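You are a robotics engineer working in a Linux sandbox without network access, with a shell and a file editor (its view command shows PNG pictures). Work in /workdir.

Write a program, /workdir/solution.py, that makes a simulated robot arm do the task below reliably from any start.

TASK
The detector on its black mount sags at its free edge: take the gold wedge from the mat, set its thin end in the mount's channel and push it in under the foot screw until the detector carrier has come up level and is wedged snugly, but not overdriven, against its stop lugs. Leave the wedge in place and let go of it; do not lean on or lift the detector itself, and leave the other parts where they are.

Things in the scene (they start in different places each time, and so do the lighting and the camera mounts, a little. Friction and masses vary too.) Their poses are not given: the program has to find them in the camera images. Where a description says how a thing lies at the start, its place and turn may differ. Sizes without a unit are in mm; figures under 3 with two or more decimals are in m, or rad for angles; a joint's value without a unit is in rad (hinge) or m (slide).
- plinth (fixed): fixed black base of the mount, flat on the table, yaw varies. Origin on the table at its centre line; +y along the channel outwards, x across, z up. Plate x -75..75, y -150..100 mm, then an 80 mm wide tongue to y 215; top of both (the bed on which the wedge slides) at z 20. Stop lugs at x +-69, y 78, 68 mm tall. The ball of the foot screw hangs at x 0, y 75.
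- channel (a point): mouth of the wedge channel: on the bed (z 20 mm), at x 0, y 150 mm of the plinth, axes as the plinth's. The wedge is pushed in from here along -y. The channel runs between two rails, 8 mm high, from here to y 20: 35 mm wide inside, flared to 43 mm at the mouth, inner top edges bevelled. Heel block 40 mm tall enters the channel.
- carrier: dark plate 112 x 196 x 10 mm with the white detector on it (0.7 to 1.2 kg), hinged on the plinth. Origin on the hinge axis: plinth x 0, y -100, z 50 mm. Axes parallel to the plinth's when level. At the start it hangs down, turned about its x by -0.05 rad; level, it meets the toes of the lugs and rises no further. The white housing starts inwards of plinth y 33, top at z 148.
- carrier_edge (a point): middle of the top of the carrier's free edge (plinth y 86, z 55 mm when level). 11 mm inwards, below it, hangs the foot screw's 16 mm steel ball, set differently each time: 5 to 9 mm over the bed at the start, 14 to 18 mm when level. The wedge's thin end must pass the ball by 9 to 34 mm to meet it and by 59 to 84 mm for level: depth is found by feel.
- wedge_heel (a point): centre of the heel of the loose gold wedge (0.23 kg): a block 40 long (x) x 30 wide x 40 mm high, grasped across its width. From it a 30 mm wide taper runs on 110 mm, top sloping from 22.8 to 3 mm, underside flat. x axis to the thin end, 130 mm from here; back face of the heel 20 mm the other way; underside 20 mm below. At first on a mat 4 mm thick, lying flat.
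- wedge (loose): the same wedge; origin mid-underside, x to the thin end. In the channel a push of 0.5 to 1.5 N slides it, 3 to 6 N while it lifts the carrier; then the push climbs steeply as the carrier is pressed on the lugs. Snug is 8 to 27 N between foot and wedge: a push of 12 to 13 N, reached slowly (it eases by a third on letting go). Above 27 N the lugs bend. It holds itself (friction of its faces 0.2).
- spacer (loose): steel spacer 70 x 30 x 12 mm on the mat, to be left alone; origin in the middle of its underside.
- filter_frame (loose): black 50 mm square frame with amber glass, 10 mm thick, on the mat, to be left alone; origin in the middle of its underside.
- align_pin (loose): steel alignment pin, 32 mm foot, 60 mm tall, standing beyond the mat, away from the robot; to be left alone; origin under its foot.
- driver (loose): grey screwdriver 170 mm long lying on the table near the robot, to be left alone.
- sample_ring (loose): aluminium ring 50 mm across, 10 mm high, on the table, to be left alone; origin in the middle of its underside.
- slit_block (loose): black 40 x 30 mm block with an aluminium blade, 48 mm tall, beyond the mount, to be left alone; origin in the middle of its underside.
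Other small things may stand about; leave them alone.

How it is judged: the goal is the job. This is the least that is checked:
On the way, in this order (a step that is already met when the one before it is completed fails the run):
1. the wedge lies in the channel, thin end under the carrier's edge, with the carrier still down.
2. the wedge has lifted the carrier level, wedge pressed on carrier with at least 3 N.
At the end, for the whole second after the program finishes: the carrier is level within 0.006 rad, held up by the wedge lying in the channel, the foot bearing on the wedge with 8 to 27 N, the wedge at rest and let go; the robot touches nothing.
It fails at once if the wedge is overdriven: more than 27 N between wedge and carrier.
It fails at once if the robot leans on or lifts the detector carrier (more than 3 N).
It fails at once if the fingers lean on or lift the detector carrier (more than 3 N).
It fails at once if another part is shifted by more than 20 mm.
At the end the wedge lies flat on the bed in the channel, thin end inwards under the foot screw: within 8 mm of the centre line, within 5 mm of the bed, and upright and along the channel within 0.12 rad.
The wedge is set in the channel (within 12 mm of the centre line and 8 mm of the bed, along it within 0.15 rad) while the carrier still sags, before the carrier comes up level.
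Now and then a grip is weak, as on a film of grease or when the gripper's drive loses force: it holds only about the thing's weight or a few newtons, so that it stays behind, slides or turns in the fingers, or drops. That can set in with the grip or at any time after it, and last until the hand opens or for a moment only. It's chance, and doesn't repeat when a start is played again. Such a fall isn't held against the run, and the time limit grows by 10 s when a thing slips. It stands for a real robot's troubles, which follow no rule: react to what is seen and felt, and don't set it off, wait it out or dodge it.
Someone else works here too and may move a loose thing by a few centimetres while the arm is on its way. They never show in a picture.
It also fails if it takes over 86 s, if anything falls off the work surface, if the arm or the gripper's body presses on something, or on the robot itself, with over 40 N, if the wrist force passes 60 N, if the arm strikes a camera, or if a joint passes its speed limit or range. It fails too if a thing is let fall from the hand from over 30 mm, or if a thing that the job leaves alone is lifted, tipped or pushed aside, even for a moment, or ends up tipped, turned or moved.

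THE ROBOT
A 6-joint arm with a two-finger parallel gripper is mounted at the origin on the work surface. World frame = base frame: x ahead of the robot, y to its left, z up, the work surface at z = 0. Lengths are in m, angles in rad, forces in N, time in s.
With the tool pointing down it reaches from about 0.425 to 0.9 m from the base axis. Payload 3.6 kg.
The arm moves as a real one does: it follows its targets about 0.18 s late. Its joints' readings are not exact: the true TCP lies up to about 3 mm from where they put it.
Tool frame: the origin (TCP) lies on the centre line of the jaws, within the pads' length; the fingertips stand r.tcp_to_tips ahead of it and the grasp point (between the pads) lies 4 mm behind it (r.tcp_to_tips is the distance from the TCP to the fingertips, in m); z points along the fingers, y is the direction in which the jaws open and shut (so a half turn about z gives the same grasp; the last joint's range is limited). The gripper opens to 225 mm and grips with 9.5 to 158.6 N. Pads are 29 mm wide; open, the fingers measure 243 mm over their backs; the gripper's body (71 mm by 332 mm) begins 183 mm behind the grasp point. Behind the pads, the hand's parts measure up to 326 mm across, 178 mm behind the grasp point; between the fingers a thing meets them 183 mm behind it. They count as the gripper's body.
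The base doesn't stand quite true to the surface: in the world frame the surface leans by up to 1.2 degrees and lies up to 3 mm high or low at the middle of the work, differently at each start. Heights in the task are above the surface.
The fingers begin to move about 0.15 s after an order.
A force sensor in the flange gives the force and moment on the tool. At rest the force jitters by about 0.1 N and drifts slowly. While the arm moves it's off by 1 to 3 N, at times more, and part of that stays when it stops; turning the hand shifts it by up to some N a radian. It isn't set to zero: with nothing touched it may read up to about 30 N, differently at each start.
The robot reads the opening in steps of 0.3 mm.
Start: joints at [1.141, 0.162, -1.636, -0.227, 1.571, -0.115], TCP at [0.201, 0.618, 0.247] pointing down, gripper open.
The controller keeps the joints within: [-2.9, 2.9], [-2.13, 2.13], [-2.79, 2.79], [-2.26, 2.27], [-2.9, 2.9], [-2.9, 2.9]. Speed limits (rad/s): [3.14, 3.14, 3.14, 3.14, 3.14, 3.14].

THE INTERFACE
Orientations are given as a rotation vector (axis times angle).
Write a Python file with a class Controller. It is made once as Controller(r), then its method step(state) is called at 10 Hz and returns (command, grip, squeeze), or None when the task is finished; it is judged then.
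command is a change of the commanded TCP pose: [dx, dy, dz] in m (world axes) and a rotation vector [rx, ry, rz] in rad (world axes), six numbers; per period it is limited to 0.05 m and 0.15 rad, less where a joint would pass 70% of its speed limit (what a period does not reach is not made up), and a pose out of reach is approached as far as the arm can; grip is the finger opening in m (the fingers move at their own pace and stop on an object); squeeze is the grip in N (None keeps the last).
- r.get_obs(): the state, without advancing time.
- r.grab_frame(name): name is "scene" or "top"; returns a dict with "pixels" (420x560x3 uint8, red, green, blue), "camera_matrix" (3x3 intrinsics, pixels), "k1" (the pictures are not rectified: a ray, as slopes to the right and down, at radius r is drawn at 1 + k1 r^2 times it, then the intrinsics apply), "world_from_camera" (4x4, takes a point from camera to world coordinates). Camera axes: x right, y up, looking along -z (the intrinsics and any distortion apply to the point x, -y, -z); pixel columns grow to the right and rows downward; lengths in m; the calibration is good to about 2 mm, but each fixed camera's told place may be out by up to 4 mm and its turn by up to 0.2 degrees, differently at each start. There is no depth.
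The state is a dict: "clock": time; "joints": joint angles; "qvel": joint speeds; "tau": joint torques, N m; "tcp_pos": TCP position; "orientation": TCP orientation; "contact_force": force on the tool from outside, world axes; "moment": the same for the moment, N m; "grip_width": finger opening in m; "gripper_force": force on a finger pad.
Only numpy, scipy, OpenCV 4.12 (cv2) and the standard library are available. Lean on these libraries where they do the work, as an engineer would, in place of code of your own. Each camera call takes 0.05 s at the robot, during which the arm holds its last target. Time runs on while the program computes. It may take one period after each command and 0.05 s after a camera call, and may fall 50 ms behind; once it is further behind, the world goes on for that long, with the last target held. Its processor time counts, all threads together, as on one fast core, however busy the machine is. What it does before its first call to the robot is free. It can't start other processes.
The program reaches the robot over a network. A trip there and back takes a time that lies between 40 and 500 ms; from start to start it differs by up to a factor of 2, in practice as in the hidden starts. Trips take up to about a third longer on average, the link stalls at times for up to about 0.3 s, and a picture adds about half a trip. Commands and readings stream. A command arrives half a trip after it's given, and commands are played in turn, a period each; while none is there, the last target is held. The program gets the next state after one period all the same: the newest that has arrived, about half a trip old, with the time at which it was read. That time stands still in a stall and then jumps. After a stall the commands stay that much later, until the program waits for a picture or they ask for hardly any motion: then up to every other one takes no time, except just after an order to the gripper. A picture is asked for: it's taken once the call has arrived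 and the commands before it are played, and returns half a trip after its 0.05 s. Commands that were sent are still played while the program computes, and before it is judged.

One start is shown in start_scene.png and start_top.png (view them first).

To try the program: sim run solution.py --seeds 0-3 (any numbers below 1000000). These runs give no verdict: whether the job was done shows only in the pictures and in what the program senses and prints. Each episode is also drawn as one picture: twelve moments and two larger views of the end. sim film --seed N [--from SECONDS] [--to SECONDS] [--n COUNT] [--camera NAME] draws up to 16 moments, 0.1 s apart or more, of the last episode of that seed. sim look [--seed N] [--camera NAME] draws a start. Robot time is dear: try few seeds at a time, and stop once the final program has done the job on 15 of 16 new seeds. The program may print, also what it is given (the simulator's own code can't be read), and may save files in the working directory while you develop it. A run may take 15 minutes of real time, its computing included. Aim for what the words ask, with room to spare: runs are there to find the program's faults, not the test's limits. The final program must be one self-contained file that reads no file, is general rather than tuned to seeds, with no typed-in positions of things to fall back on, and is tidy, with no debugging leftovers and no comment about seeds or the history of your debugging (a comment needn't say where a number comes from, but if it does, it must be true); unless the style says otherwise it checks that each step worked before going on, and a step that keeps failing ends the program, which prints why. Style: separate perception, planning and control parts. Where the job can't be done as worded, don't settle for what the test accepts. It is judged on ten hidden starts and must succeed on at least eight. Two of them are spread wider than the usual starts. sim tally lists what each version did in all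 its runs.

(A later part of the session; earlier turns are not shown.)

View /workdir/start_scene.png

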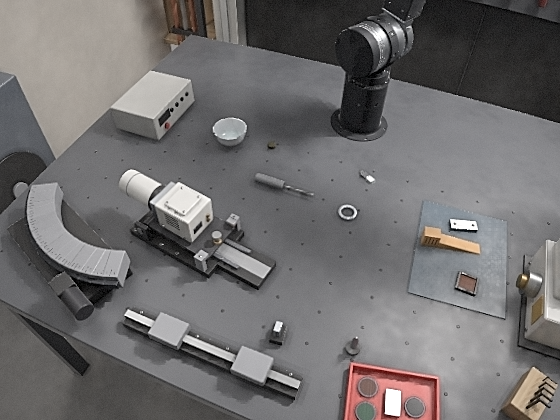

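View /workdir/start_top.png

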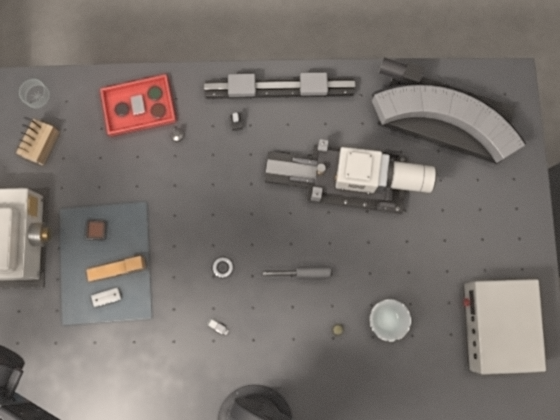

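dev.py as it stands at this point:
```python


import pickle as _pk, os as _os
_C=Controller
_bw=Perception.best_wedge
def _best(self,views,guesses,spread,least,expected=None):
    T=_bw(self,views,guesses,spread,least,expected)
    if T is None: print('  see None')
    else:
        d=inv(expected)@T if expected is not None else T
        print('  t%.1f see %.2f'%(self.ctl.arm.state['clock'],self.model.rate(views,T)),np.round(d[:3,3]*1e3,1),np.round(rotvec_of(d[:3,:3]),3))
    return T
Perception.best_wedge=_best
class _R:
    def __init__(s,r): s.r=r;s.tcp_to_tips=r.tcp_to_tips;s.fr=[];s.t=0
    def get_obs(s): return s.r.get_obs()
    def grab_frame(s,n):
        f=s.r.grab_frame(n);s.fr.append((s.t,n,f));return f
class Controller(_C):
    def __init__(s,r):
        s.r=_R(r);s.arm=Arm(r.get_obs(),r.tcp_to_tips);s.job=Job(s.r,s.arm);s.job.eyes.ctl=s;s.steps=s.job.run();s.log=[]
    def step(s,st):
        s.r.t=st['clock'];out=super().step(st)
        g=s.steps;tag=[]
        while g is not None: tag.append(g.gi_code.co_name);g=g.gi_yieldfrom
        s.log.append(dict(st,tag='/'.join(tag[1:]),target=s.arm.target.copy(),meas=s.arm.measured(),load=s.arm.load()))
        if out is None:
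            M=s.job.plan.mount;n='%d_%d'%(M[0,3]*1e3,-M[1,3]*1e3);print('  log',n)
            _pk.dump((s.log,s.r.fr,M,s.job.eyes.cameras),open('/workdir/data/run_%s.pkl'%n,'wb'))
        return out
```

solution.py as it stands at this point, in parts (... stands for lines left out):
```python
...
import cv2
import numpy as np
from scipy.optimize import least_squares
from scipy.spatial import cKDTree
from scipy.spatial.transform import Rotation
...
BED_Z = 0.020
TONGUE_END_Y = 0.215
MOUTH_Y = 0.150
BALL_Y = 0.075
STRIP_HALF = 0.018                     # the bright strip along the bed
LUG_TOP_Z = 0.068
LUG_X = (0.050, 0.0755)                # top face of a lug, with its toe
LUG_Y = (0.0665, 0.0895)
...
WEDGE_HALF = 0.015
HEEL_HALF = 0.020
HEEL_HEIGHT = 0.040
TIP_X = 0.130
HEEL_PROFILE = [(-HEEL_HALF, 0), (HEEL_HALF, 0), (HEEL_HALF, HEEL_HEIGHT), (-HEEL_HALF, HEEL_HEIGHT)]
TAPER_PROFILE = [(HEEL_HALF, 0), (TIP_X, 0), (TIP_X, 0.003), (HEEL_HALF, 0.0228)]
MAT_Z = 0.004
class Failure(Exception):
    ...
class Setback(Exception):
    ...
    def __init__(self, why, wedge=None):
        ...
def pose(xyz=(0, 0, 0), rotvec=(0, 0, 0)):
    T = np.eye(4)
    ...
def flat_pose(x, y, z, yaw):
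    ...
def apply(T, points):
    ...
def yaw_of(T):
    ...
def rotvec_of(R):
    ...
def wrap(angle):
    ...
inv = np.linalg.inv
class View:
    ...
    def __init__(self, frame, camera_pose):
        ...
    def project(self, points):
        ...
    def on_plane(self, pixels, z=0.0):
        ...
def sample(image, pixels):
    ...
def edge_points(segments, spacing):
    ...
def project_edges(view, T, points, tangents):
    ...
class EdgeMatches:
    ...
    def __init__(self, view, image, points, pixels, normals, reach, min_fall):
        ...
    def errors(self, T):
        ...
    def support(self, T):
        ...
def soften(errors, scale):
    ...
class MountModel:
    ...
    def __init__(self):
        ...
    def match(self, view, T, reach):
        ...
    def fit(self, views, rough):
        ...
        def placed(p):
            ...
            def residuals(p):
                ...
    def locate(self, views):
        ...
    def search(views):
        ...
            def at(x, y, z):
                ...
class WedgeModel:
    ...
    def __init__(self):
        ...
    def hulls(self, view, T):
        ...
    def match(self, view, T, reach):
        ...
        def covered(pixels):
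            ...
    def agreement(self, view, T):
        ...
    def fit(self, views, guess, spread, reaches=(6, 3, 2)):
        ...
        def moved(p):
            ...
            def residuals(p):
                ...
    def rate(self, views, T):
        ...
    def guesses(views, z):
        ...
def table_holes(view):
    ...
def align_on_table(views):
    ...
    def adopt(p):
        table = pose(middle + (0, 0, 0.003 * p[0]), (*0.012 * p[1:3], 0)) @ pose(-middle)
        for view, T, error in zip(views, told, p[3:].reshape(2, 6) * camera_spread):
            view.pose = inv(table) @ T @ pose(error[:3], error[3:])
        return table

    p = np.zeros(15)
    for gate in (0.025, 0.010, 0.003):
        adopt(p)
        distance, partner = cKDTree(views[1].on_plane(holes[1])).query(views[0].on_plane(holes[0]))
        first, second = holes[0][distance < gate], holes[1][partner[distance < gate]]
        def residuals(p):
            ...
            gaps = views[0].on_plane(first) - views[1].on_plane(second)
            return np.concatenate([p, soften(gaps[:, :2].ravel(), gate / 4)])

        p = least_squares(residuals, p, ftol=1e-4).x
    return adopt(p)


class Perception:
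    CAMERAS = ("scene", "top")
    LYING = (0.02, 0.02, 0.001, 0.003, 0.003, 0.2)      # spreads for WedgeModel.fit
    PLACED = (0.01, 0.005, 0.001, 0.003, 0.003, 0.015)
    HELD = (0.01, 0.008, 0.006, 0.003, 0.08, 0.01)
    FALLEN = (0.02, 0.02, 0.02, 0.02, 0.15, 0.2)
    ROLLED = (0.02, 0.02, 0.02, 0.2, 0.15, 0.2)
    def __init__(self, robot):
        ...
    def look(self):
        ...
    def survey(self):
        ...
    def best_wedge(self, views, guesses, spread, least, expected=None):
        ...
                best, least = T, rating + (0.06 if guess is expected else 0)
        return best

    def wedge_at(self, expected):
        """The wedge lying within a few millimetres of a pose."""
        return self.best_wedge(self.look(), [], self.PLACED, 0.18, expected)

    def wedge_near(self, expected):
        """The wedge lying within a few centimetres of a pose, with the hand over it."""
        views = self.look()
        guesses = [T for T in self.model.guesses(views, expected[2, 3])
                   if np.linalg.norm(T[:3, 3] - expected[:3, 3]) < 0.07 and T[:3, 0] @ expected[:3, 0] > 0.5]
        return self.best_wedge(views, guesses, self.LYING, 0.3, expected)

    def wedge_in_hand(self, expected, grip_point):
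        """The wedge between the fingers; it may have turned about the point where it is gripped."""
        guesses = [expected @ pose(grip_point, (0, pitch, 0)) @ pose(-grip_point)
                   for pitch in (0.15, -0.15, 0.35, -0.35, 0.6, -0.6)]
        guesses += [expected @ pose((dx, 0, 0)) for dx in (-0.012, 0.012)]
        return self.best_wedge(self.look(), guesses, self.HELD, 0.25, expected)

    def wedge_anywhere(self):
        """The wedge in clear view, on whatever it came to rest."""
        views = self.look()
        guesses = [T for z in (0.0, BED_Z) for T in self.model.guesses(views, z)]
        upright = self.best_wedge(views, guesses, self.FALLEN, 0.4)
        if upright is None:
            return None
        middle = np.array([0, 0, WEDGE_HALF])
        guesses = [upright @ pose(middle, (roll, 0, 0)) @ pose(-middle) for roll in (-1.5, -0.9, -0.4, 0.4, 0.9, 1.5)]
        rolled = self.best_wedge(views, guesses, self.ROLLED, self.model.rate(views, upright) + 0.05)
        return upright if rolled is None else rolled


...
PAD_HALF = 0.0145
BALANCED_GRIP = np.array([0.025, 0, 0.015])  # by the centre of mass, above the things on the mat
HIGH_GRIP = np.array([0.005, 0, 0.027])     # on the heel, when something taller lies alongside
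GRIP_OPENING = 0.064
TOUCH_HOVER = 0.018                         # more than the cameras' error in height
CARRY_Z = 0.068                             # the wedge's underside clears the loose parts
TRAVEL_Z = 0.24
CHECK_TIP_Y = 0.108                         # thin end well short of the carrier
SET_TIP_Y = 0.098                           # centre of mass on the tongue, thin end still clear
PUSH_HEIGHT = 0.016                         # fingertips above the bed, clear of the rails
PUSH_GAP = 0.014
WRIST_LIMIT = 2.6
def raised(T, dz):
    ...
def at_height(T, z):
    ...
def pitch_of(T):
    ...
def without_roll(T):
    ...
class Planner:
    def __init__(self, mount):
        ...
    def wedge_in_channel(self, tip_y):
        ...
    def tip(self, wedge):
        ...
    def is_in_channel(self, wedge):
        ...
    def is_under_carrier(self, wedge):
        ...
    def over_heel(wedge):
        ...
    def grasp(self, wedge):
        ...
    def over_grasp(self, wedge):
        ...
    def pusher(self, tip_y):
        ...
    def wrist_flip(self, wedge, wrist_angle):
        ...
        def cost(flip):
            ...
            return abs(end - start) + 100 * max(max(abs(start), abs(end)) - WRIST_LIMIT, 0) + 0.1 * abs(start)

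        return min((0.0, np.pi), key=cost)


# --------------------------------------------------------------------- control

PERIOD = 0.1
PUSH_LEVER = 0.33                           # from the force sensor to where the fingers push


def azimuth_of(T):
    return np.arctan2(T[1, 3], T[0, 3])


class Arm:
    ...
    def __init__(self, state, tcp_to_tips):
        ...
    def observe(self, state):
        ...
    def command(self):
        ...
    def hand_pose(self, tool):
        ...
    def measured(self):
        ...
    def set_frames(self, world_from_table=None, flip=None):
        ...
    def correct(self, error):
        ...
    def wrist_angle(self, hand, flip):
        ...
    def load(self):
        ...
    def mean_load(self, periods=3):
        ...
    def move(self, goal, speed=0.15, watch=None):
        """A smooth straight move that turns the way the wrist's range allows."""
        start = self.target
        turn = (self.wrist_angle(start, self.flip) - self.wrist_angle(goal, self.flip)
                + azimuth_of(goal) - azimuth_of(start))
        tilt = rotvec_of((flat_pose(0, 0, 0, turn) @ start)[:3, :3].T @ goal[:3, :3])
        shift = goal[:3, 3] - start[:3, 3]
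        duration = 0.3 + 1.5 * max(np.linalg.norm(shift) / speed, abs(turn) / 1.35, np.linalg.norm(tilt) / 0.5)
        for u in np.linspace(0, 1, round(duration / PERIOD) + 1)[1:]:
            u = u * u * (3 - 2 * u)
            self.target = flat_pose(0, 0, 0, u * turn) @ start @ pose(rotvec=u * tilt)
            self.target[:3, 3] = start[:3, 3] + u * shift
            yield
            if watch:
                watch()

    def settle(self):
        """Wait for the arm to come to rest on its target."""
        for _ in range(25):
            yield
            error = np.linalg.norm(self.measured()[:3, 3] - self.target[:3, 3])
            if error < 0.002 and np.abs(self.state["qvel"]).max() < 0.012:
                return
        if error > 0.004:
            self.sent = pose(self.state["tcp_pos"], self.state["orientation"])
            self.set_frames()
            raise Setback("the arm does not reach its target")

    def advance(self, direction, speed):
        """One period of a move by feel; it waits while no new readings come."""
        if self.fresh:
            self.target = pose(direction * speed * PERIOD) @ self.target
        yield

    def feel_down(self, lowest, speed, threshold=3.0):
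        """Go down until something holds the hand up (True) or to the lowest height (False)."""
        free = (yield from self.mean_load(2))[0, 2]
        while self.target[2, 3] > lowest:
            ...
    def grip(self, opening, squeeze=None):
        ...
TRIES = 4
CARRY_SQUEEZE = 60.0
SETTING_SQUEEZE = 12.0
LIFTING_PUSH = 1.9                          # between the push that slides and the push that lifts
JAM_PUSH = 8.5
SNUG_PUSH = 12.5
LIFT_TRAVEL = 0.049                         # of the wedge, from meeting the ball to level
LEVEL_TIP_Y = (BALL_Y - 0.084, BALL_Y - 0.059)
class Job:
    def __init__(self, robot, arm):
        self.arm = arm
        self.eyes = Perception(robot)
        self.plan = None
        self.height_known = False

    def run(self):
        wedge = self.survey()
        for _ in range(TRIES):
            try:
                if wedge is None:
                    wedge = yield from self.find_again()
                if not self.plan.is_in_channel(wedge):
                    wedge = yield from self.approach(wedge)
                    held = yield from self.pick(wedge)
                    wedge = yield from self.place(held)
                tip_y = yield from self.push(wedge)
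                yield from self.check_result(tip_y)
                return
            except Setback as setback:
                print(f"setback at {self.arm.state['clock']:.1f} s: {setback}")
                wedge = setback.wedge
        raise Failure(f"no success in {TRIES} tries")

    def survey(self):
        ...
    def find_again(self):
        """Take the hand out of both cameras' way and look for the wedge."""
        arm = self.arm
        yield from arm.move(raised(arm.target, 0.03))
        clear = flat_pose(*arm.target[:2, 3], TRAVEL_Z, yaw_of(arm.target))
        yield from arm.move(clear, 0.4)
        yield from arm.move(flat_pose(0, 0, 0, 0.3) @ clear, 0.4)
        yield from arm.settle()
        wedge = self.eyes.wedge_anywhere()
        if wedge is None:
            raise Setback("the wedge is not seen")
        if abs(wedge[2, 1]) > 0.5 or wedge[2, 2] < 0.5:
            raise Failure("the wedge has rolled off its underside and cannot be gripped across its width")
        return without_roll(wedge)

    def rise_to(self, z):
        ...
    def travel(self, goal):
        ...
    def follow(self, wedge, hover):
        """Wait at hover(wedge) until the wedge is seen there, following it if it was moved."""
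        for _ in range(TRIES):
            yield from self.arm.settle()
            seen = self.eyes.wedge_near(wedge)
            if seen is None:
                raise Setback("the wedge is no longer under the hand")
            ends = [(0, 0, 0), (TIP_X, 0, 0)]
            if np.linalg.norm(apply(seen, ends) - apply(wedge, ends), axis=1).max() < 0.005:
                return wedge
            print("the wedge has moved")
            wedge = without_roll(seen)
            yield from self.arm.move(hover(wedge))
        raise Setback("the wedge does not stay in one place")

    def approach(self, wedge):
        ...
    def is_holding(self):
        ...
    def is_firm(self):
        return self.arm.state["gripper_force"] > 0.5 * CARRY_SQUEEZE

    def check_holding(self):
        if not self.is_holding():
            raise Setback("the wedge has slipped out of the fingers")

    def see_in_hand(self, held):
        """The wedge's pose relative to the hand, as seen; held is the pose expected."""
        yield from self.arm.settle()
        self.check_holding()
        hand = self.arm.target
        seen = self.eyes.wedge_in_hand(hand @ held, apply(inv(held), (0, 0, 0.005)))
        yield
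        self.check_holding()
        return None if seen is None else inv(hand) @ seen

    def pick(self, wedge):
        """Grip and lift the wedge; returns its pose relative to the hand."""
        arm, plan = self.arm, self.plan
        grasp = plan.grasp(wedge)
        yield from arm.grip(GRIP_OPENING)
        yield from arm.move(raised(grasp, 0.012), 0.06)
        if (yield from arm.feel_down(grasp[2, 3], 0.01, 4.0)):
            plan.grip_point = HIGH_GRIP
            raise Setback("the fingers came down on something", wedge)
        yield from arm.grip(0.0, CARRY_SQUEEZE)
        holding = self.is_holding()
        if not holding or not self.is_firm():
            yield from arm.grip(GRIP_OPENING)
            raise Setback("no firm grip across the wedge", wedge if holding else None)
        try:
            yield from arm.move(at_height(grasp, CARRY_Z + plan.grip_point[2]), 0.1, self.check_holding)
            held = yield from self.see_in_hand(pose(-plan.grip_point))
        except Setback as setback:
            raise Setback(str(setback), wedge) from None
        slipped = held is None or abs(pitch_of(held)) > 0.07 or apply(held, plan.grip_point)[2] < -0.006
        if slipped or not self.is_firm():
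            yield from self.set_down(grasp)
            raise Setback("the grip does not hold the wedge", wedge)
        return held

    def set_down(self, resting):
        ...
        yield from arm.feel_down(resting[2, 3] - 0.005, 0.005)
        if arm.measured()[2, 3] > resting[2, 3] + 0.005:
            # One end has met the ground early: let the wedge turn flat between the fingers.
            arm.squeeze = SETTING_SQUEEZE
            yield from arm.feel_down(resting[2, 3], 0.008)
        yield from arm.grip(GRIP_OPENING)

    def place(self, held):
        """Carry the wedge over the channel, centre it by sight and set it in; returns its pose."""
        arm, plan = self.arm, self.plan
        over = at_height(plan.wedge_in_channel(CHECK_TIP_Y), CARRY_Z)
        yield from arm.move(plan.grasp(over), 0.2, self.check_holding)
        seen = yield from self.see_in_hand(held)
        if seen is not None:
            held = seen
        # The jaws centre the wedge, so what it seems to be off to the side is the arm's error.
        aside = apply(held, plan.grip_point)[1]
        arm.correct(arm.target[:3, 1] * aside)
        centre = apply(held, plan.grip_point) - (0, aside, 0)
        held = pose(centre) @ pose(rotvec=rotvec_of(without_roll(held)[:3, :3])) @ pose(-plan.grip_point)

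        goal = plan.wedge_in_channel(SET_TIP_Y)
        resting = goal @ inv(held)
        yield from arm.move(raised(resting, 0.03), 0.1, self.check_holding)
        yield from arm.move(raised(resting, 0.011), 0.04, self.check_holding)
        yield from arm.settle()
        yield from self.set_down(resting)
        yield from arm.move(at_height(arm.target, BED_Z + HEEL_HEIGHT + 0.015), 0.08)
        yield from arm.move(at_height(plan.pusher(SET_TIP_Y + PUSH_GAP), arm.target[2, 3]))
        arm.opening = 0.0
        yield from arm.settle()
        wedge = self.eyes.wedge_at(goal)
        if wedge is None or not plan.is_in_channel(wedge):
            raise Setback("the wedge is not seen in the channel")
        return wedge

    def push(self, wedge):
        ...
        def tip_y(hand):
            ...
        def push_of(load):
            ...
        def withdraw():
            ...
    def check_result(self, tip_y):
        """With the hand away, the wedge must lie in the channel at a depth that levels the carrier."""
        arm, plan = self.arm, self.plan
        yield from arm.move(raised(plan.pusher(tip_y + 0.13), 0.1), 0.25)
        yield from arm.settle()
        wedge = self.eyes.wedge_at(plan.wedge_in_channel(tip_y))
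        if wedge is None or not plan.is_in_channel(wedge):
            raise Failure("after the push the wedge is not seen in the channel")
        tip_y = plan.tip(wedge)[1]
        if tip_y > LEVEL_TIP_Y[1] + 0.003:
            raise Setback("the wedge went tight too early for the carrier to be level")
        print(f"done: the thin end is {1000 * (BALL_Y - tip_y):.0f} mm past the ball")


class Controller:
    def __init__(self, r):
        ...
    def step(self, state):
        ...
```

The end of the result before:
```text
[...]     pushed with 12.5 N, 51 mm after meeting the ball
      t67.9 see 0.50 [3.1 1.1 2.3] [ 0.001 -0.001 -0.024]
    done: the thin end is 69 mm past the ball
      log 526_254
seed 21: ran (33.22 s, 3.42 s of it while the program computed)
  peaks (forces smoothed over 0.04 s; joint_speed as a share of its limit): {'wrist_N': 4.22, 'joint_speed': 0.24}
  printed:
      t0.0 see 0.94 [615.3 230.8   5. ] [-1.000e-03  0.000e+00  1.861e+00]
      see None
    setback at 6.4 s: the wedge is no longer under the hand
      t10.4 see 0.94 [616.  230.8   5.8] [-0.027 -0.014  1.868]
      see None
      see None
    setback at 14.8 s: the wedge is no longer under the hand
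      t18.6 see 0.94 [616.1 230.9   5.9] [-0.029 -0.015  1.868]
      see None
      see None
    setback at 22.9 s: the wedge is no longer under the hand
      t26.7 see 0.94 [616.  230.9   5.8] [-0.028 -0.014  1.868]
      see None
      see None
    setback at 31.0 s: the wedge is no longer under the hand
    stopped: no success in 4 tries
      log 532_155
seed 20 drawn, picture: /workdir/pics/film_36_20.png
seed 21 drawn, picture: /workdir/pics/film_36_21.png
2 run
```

```bash
cd /workdir; cat > h.py <<'E'
from solution import *
import pickle
class R:
    def grab_frame(s,n): return s.f[n]
r=R();rows=[]
for n,k,W in(('532_155',1,flat_pose(.6153,.2308,.005,1.861)),('526_254',1,flat_pose(.584,.2767,.0045,1.986)),('526_254',2,flat_pose(.584,.2767,.0045,1.986))):
    log,fr,M,cams=pickle.load(open('data/run_%s.pkl'%n,'rb'));P=Perception(r);P.cameras=cams
    r.f={c:f for t,c,f in fr[2*k:2*k+2]};vs=P.look();T=P.model.fit(vs,W,P.LYING);print((inv(W)@T)[:3,3],P.model.rate(vs,T),[(P.model.agreement(v,T),P.model.match(v,T,2).support(T)) for v in vs]);o=[]
    for v,c in zip(vs,P.CAMERAS):
        p=v.project(apply(W,(.05,0,0))).astype(int);im=cv2.warpAffine(r.f[c]['pixels'][:,:,::-1],np.array([[4,0,250-4*p[0]],[0,4,220-4*p[1]]],float),(500,400),flags=cv2.INTER_CUBIC)
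        for h in P.model.hulls(v,W): cv2.polylines(im,[((h[:,0]-p)*4+(250,220)).astype('int32')],True,(0,0,255))
        o.append(im)
    rows.append(np.vstack(o))
cv2.imwrite('v.png',np.hstack(rows))
E
python3 h.py
```

View /workdir/v.png

View /workdir/pics/film_34_18.png

```text
[ 3.96826865e-04 -2.71421777e-05 -1.19974641e-04] 0.24918711884165742 [(np.float64(0.35550935550935553), np.float64(0.32075471698113206)), (np.float64(0.1318051575931232), np.float64(0.18867924528301888))]
[-8.27943562e-05  1.63889152e-04  9.35566824e-05] 0.3751403955536316 [(np.float64(0.6575192096597146), np.float64(0.4423076923076923)), (np.float64(0.14601769911504425), np.float64(0.25471698113207547))]
[6.77770684e-04 2.45306915e-03 9.83001135e-05] 0.48632377489279655 [(np.float64(0.6440306681270537), np.float64(0.5673076923076923)), (np.float64(0.36603221083455345), np.float64(0.36792452830188677))]
```

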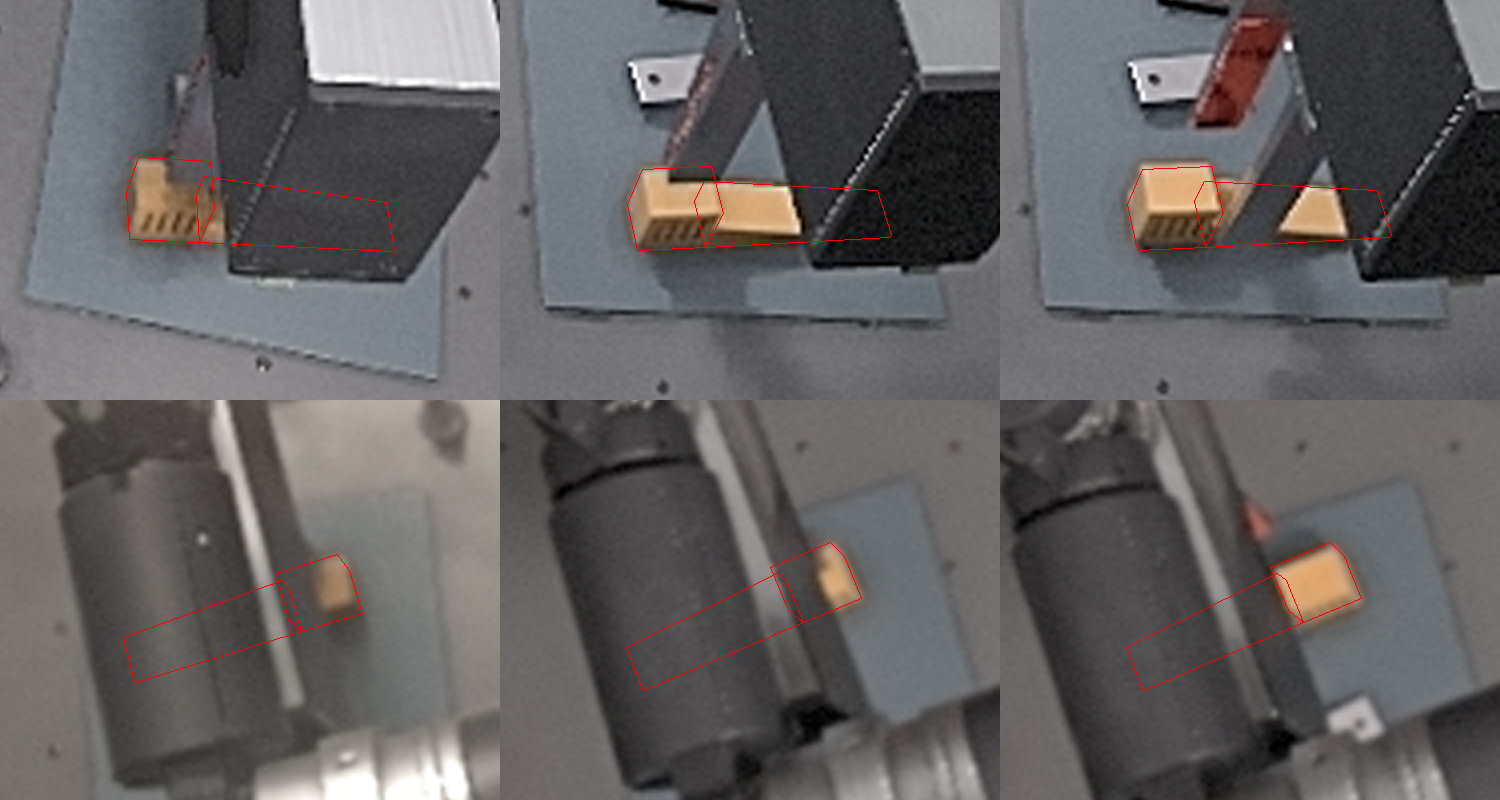

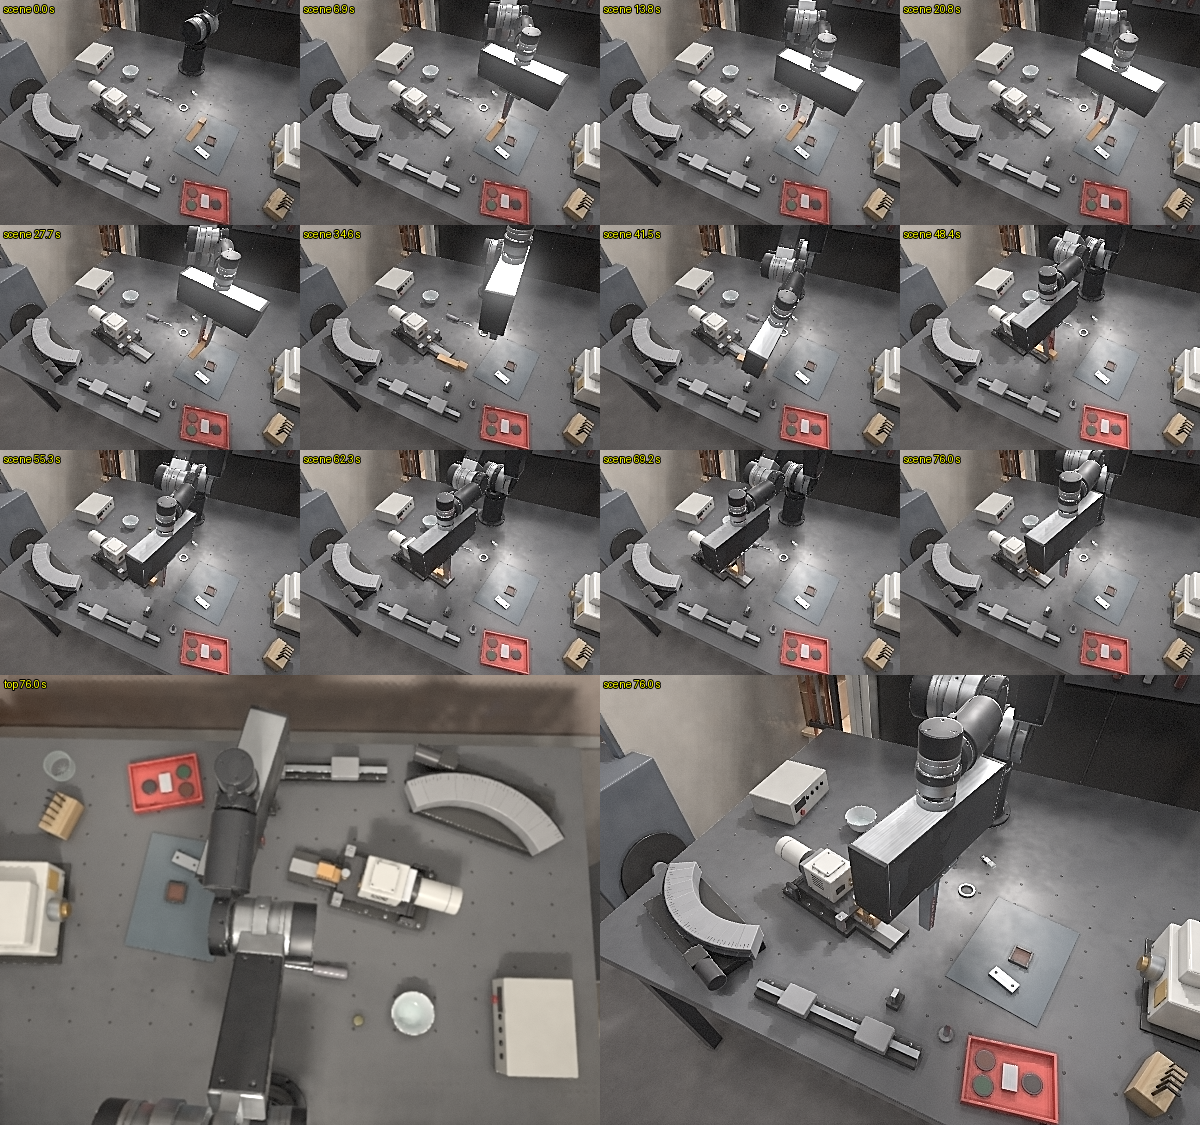

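```bash
cd /workdir; python3 - <<'E'
s=open('solution.py').read()
def rep(a,b):
    global s
    assert s.count(a)==1,(s.count(a),a)
    s=s.replace(a,b)
def between(a,b,new):
    global s
    i=s.index(a);j=s.index(b,i);s=s[:i]+new+s[j:]
between("    def wedge_near","    def wedge_anywhere",'''    def wedge_near(self, expected):
        """The wedge under the hand: expected itself if it still lies there, else its pose nearby.

        A glimpse is enough to confirm the pose; a new one needs a good view."""
        views = self.look()
        same = self.model.fit(views, expected, self.PLACED)
        rating = self.model.rate(views, same) if distance(same, expected) < 0.005 else 0.0
        guesses = [T for T in self.model.guesses(views, expected[2, 3])
                   if np.linalg.norm(T[:3, 3] - expected[:3, 3]) < 0.07 and T[:3, 0] @ expected[:3, 0] > 0.5]
        other = self.best_wedge(views, [expected] + guesses, self.LYING, max(rating + 0.08, 0.35))
        if other is not None:
            return other if distance(other, expected) > 0.005 else expected
        return expected if rating > 0.12 else None

    def wedge_in_hand(self, expected, grip_point, least):
        """The wedge between the fingers; it may have shifted, or turned about the grip point."""
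        guesses = [expected @ pose(grip_point, (0, pitch, 0)) @ pose(-grip_point)
                   for pitch in (0.15, -0.15, 0.35, -0.35, 0.6, -0.6)]
        guesses += [expected @ pose((dx, 0, 0)) for dx in (-0.012, 0.012)]
        return self.best_wedge(self.look(), guesses, self.HELD, least, expected)

''')
rep('''class Perception:''','''def distance(wedge, other):
    """How far apart two poses put either end of the wedge."""
    ends = [(0, 0, 0), (TIP_X, 0, 0)]
    return np.linalg.norm(apply(wedge, ends) - apply(other, ends), axis=1).max()


class Perception:''')
rep("distance, partner = cKDTree","gap, partner = cKDTree");rep("holes[0][distance < gate], holes[1][partner[distance < gate]]","holes[0][gap < gate], holes[1][partner[gap < gate]]")
between("            if seen is None:\n                raise Setback(\"the wedge is no longer",'            print("the wedge has moved")','''            if seen is wedge or (seen is None and self.seen_afresh):
                return wedge
            if seen is None:
                raise Setback("the wedge is not seen under the hand")
''')
rep("        self.height_known = False\n","        self.height_known = False\n        self.seen_afresh = False       # just found in clear view, so the hand may hide it now\n")
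rep("                wedge = setback.wedge\n","                wedge, self.seen_afresh = setback.wedge, False\n")
rep('''across its width")
''','''across its width")
        self.seen_afresh = True
''')
between("    def see_in_hand","    def pick",'''    def see_in_hand(self, least):
        """The wedge's pose relative to the hand: as seen, or as gripped if the view rates below least."""
        yield from self.arm.settle()
        self.check_holding()
        hand, grip_point = self.arm.target, self.plan.grip_point
        seen = self.eyes.wedge_in_hand(hand @ pose(-grip_point), grip_point, least)
        yield
        self.check_holding()
        return pose(-grip_point) if seen is None else inv(hand) @ seen

''')
rep("self.see_in_hand(pose(-plan.grip_point))","self.see_in_hand(0.4)")
rep("slipped = held is None or abs(pitch_of(held)) > 0.07 or","slipped = abs(pitch_of(held)) > 0.09 or")
rep('''wedge", wedge)
        return held
''','''wedge", wedge)
''')
rep("Grip and lift the wedge; returns its pose relative to the hand.","Grip the wedge, lift it and check that it sits as gripped.")
rep("held = yield from self.pick(wedge)","yield from self.pick(wedge)");rep("self.place(held)","self.place()");rep("def place(self, held)","def place(self)")
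rep('''        seen = yield from self.see_in_hand(held)
        if seen is not None:
            held = seen
''','''        held = yield from self.see_in_hand(0.25)
''')
rep('''        held = pose(centre) @ pose(rotvec=rotvec_of(without_roll(held)[:3, :3])) @ pose(-plan.grip_point)
''','''        held = pose(centre, rotvec_of(without_roll(held)[:3, :3])) @ pose(-plan.grip_point)
''')
between("    def settle","    def advance",'''    def settle(self):
        """Wait for the arm to come to rest on its target; make up once for what it fell short."""
        goal = self.target
        for _ in range(2):
            for _ in range(25):
                yield
                error = np.linalg.norm(self.measured()[:3, 3] - goal[:3, 3])
                if error < 0.002 and np.abs(self.state["qvel"]).max() < 0.012:
                    break
            if error < 0.004:
                return
            self.sent = pose(self.state["tcp_pos"], self.state["orientation"])
            self.set_frames()
            yield from self.move(goal, 0.05)
        raise Failure("the arm does not reach its target")

''')
rep('''        for u in np.linspace(0, 1, round(duration''','''        nearest = min(np.hypot(*start[:2, 3]), np.hypot(*goal[:2, 3]), INNER_REACH)
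        for u in np.linspace(0, 1, round(duration''')
rep('''+ u * shift
''','''+ u * shift
            self.target[:2, 3] *= max(1.0, nearest / np.hypot(*self.target[:2, 3]))
''')
rep("A smooth straight move that turns the way the wrist's range allows.","A smooth move, straight unless that comes too near the base, turning as the wrist allows.")
rep("PERIOD = 0.1\n","PERIOD = 0.1\nINNER_REACH = 0.43\n")
rep('raise Setback("the wedge went tight','raise Failure("the wedge went tight')
open('solution.py','w').write(s)
E
python3 - <<'E'
s=open('/workdir/dev.py').read()
s=s.replace("class _R:","""_wn=Perception.wedge_near
def _near(self,e):
    T=_wn(self,e);print('  near:', 'same' if T is e else None if T is None else 'other');return T
Perception.wedge_near=_near
class _R:""").replace("print('  see None')","pass")
open('/workdir/dev.py','w').write(s)
E
cat solution.py dev.py > d.py; sim run d.py --seeds 21-28 | grep -v 'drawn\|printed'
```

```text
seed 21: ran (58.35 s, 1.28 s of it while the program computed)
  peaks (forces smoothed over 0.04 s; joint_speed as a share of its limit): {'wrist_N': 22.29, 'joint_speed': 0.43}
      t0.0 see 0.94 [615.3 230.8   5. ] [-1.000e-03  0.000e+00  1.861e+00]
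      near: same
      near: same
      t25.3 see 0.54 [-9.   2.8  0.9] [ 0.     0.023 -0.01 ]
      t35.0 see 0.55 [-1.2  2.3  0.9] [ 0.002 -0.001 -0.005]
    pushed with 11.9 N, 52 mm after meeting the ball
      t56.2 see 0.50 [-2.8  1.2  1.7] [ 0.    -0.001 -0.005]
    done: the thin end is 72 mm past the ball
      log 532_155
seed 22: ran (55.03 s, 1.25 s of it while the program computed)
  peaks (forces smoothed over 0.04 s; joint_speed as a share of its limit): {'wrist_N': 18.86, 'joint_speed': 0.24}
      t0.0 see 0.89 [413.3 400.8   4.8] [ 0.002 -0.001  0.266]
      near: same
      near: same
      t17.8 see 0.50 [-2.9  1.1  7.2] [ 0.001  0.05  -0.001]
      t22.1 see 0.46 [-4.8 -0.4 -0.8] [-0.     0.001 -0.017]
      t31.5 see 0.77 [0.1 1.6 1.8] [ 0.001 -0.    -0.   ]
    pushed with 12.4 N, 52 mm after meeting the ball
      t53.1 see 0.45 [-0.9  1.5  1.2] [-0.001 -0.002 -0.008]
    done: the thin end is 81 mm past the ball
      log 652_125
seed 23: ran (51.57 s, 1.27 s of it while the program computed)
  peaks (forces smoothed over 0.04 s; joint_speed as a share of its limit): {'wrist_N': 16.88, 'joint_speed': 0.24}
      t0.0 see 0.97 [593.5 196.    5.1] [ 3.000e-03  1.000e-03 -2.045e+00]
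      near: same
      near: same
      t18.5 see 0.63 [2.5 0.8 0.1] [-0.001  0.024 -0.008]
      t21.4 see 0.59 [2.2 1.2 1.1] [ 0.     0.012 -0.01 ]
      t30.4 see 0.60 [-1.   2.   1.6] [ 0.001  0.    -0.007]
    pushed with 11.8 N, 51 mm after meeting the ball
      t49.7 see 0.47 [0.3 0.8 1.8] [ 0.001 -0.001 -0.005]
    done: the thin end is 69 mm past the ball
      log 537_210
seed 24: ran (65.07 s, 1.38 s of it while the program computed)
  peaks (forces smoothed over 0.04 s; joint_speed as a share of its limit): {'wrist_N': 28.74, 'joint_speed': 0.35}
      t0.0 see 0.97 [503.1 241.6   5.3] [ 1.000e-03 -1.000e-03 -1.492e+00]
      near: same
      near: same
    setback at 17.8 s: the wedge has slipped out of the fingers
      near: same
      t25.8 see 0.66 [ 0.3 -1.4 -0.1] [ 0.001  0.009 -0.019]
      t29.8 see 0.41 [-1.  -0.8 -2.1] [-0.     0.086 -0.008]
      t39.7 see 0.72 [0.1 3.5 1.2] [ 0.001 -0.    -0.017]
    pushed with 13.5 N, 51 mm after meeting the ball
      t62.9 see 0.43 [-3.8  1.4  0.6] [-0.001 -0.    -0.008]
    done: the thin end is 82 mm past the ball
      log 617_251
seed 25: ran (54.88 s, 1.4 s of it while the program computed)
  peaks (forces smoothed over 0.04 s; joint_speed as a share of its limit): {'wrist_N': 22.35, 'joint_speed': 0.31}
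      t0.0 see 1.00 [414.6 236.8   4.5] [ 1.000e-03  0.000e+00 -1.645e+00]
      near: same
      near: same
      t18.6 see 0.74 [ 1.5 -1.  -1.4] [-0.    -0.009 -0.001]
      t23.0 see 0.52 [2.2 0.7 2.2] [-0.     0.005 -0.01 ]
      t32.7 see 0.59 [0.3 1.8 0.9] [ 0.001 -0.001  0.002]
    pushed with 13.1 N, 51 mm after meeting the ball
      t52.7 see 0.38 [0.5 1.3 1.4] [ 0.    -0.001 -0.014]
    done: the thin end is 83 mm past the ball
      log 629_257
seed 26: ran (53.42 s, 1.3 s of it while the program computed)
  peaks (forces smoothed over 0.04 s; joint_speed as a share of its limit): {'wrist_N': 17.73, 'joint_speed': 0.29}
      t0.0 see 0.97 [584.5 273.9   5.5] [ 1.000e-03 -1.000e-03 -1.617e+00]
      near: same
      near: same
      t18.2 see 0.56 [ 2.1 -0.2  0.5] [ 0.001  0.019 -0.008]
      t22.0 see 0.39 [ 2.7  0.9 -2. ] [-0.     0.001 -0.005]
      t31.8 see 0.81 [-0.5  2.7  1.2] [ 0.001 -0.    -0.012]
    pushed with 13.3 N, 51 mm after meeting the ball
      t51.4 see 0.49 [-3.1  3.4  0.9] [ 0.    -0.    -0.023]
    done: the thin end is 71 mm past the ball
      log 602_227
seed 27: ran (54.77 s, 1.4 s of it while the program computed)
  peaks (forces smoothed over 0.04 s; joint_speed as a share of its limit): {'wrist_N': 20.13, 'joint_speed': 0.37}
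      t0.0 see 0.99 [476.3 118.5   4.5] [ 0.002 -0.     0.821]
      near: same
      near: same
      t17.8 see 0.57 [ 0.1 -1.9  2.7] [ 0.    -0.018 -0.016]
      t22.4 see 0.47 [-6.4  4.8  2.1] [-0.    -0.011 -0.013]
      t31.5 see 0.67 [-0.2  1.5  1.4] [ 0.001 -0.    -0.005]
    pushed with 12.2 N, 51 mm after meeting the ball
      t52.9 see 0.45 [1.2 0.4 1.4] [ 0.001 -0.002 -0.006]
    done: the thin end is 80 mm past the ball
      log 617_119
seed 28: ran (52.77 s, 1.34 s of it while the program computed)
  peaks (forces smoothed over 0.04 s; joint_speed as a share of its limit): {'wrist_N': 15.8, 'joint_speed': 0.36}
      t0.0 see 0.98 [550.5 201.1   5.3] [-0.000e+00 -1.000e-03 -1.398e+00]
      near: same
      near: same
      t17.4 see 0.56 [ 0.   1.5 -1.3] [ 0.     0.042 -0.017]
      t20.3 see 0.67 [ 0.9  0.2 -0.1] [ 0.     0.049 -0.015]
      t29.4 see 0.71 [-0.   2.3  1.8] [ 0.001 -0.001 -0.006]
    pushed with 13.3 N, 51 mm after meeting the ball
      t50.9 see 0.51 [-1.8  1.8  1.6] [ 0.001 -0.002 -0.015]
    done: the thin end is 65 mm past the ball
      log 486_224
8 run
```

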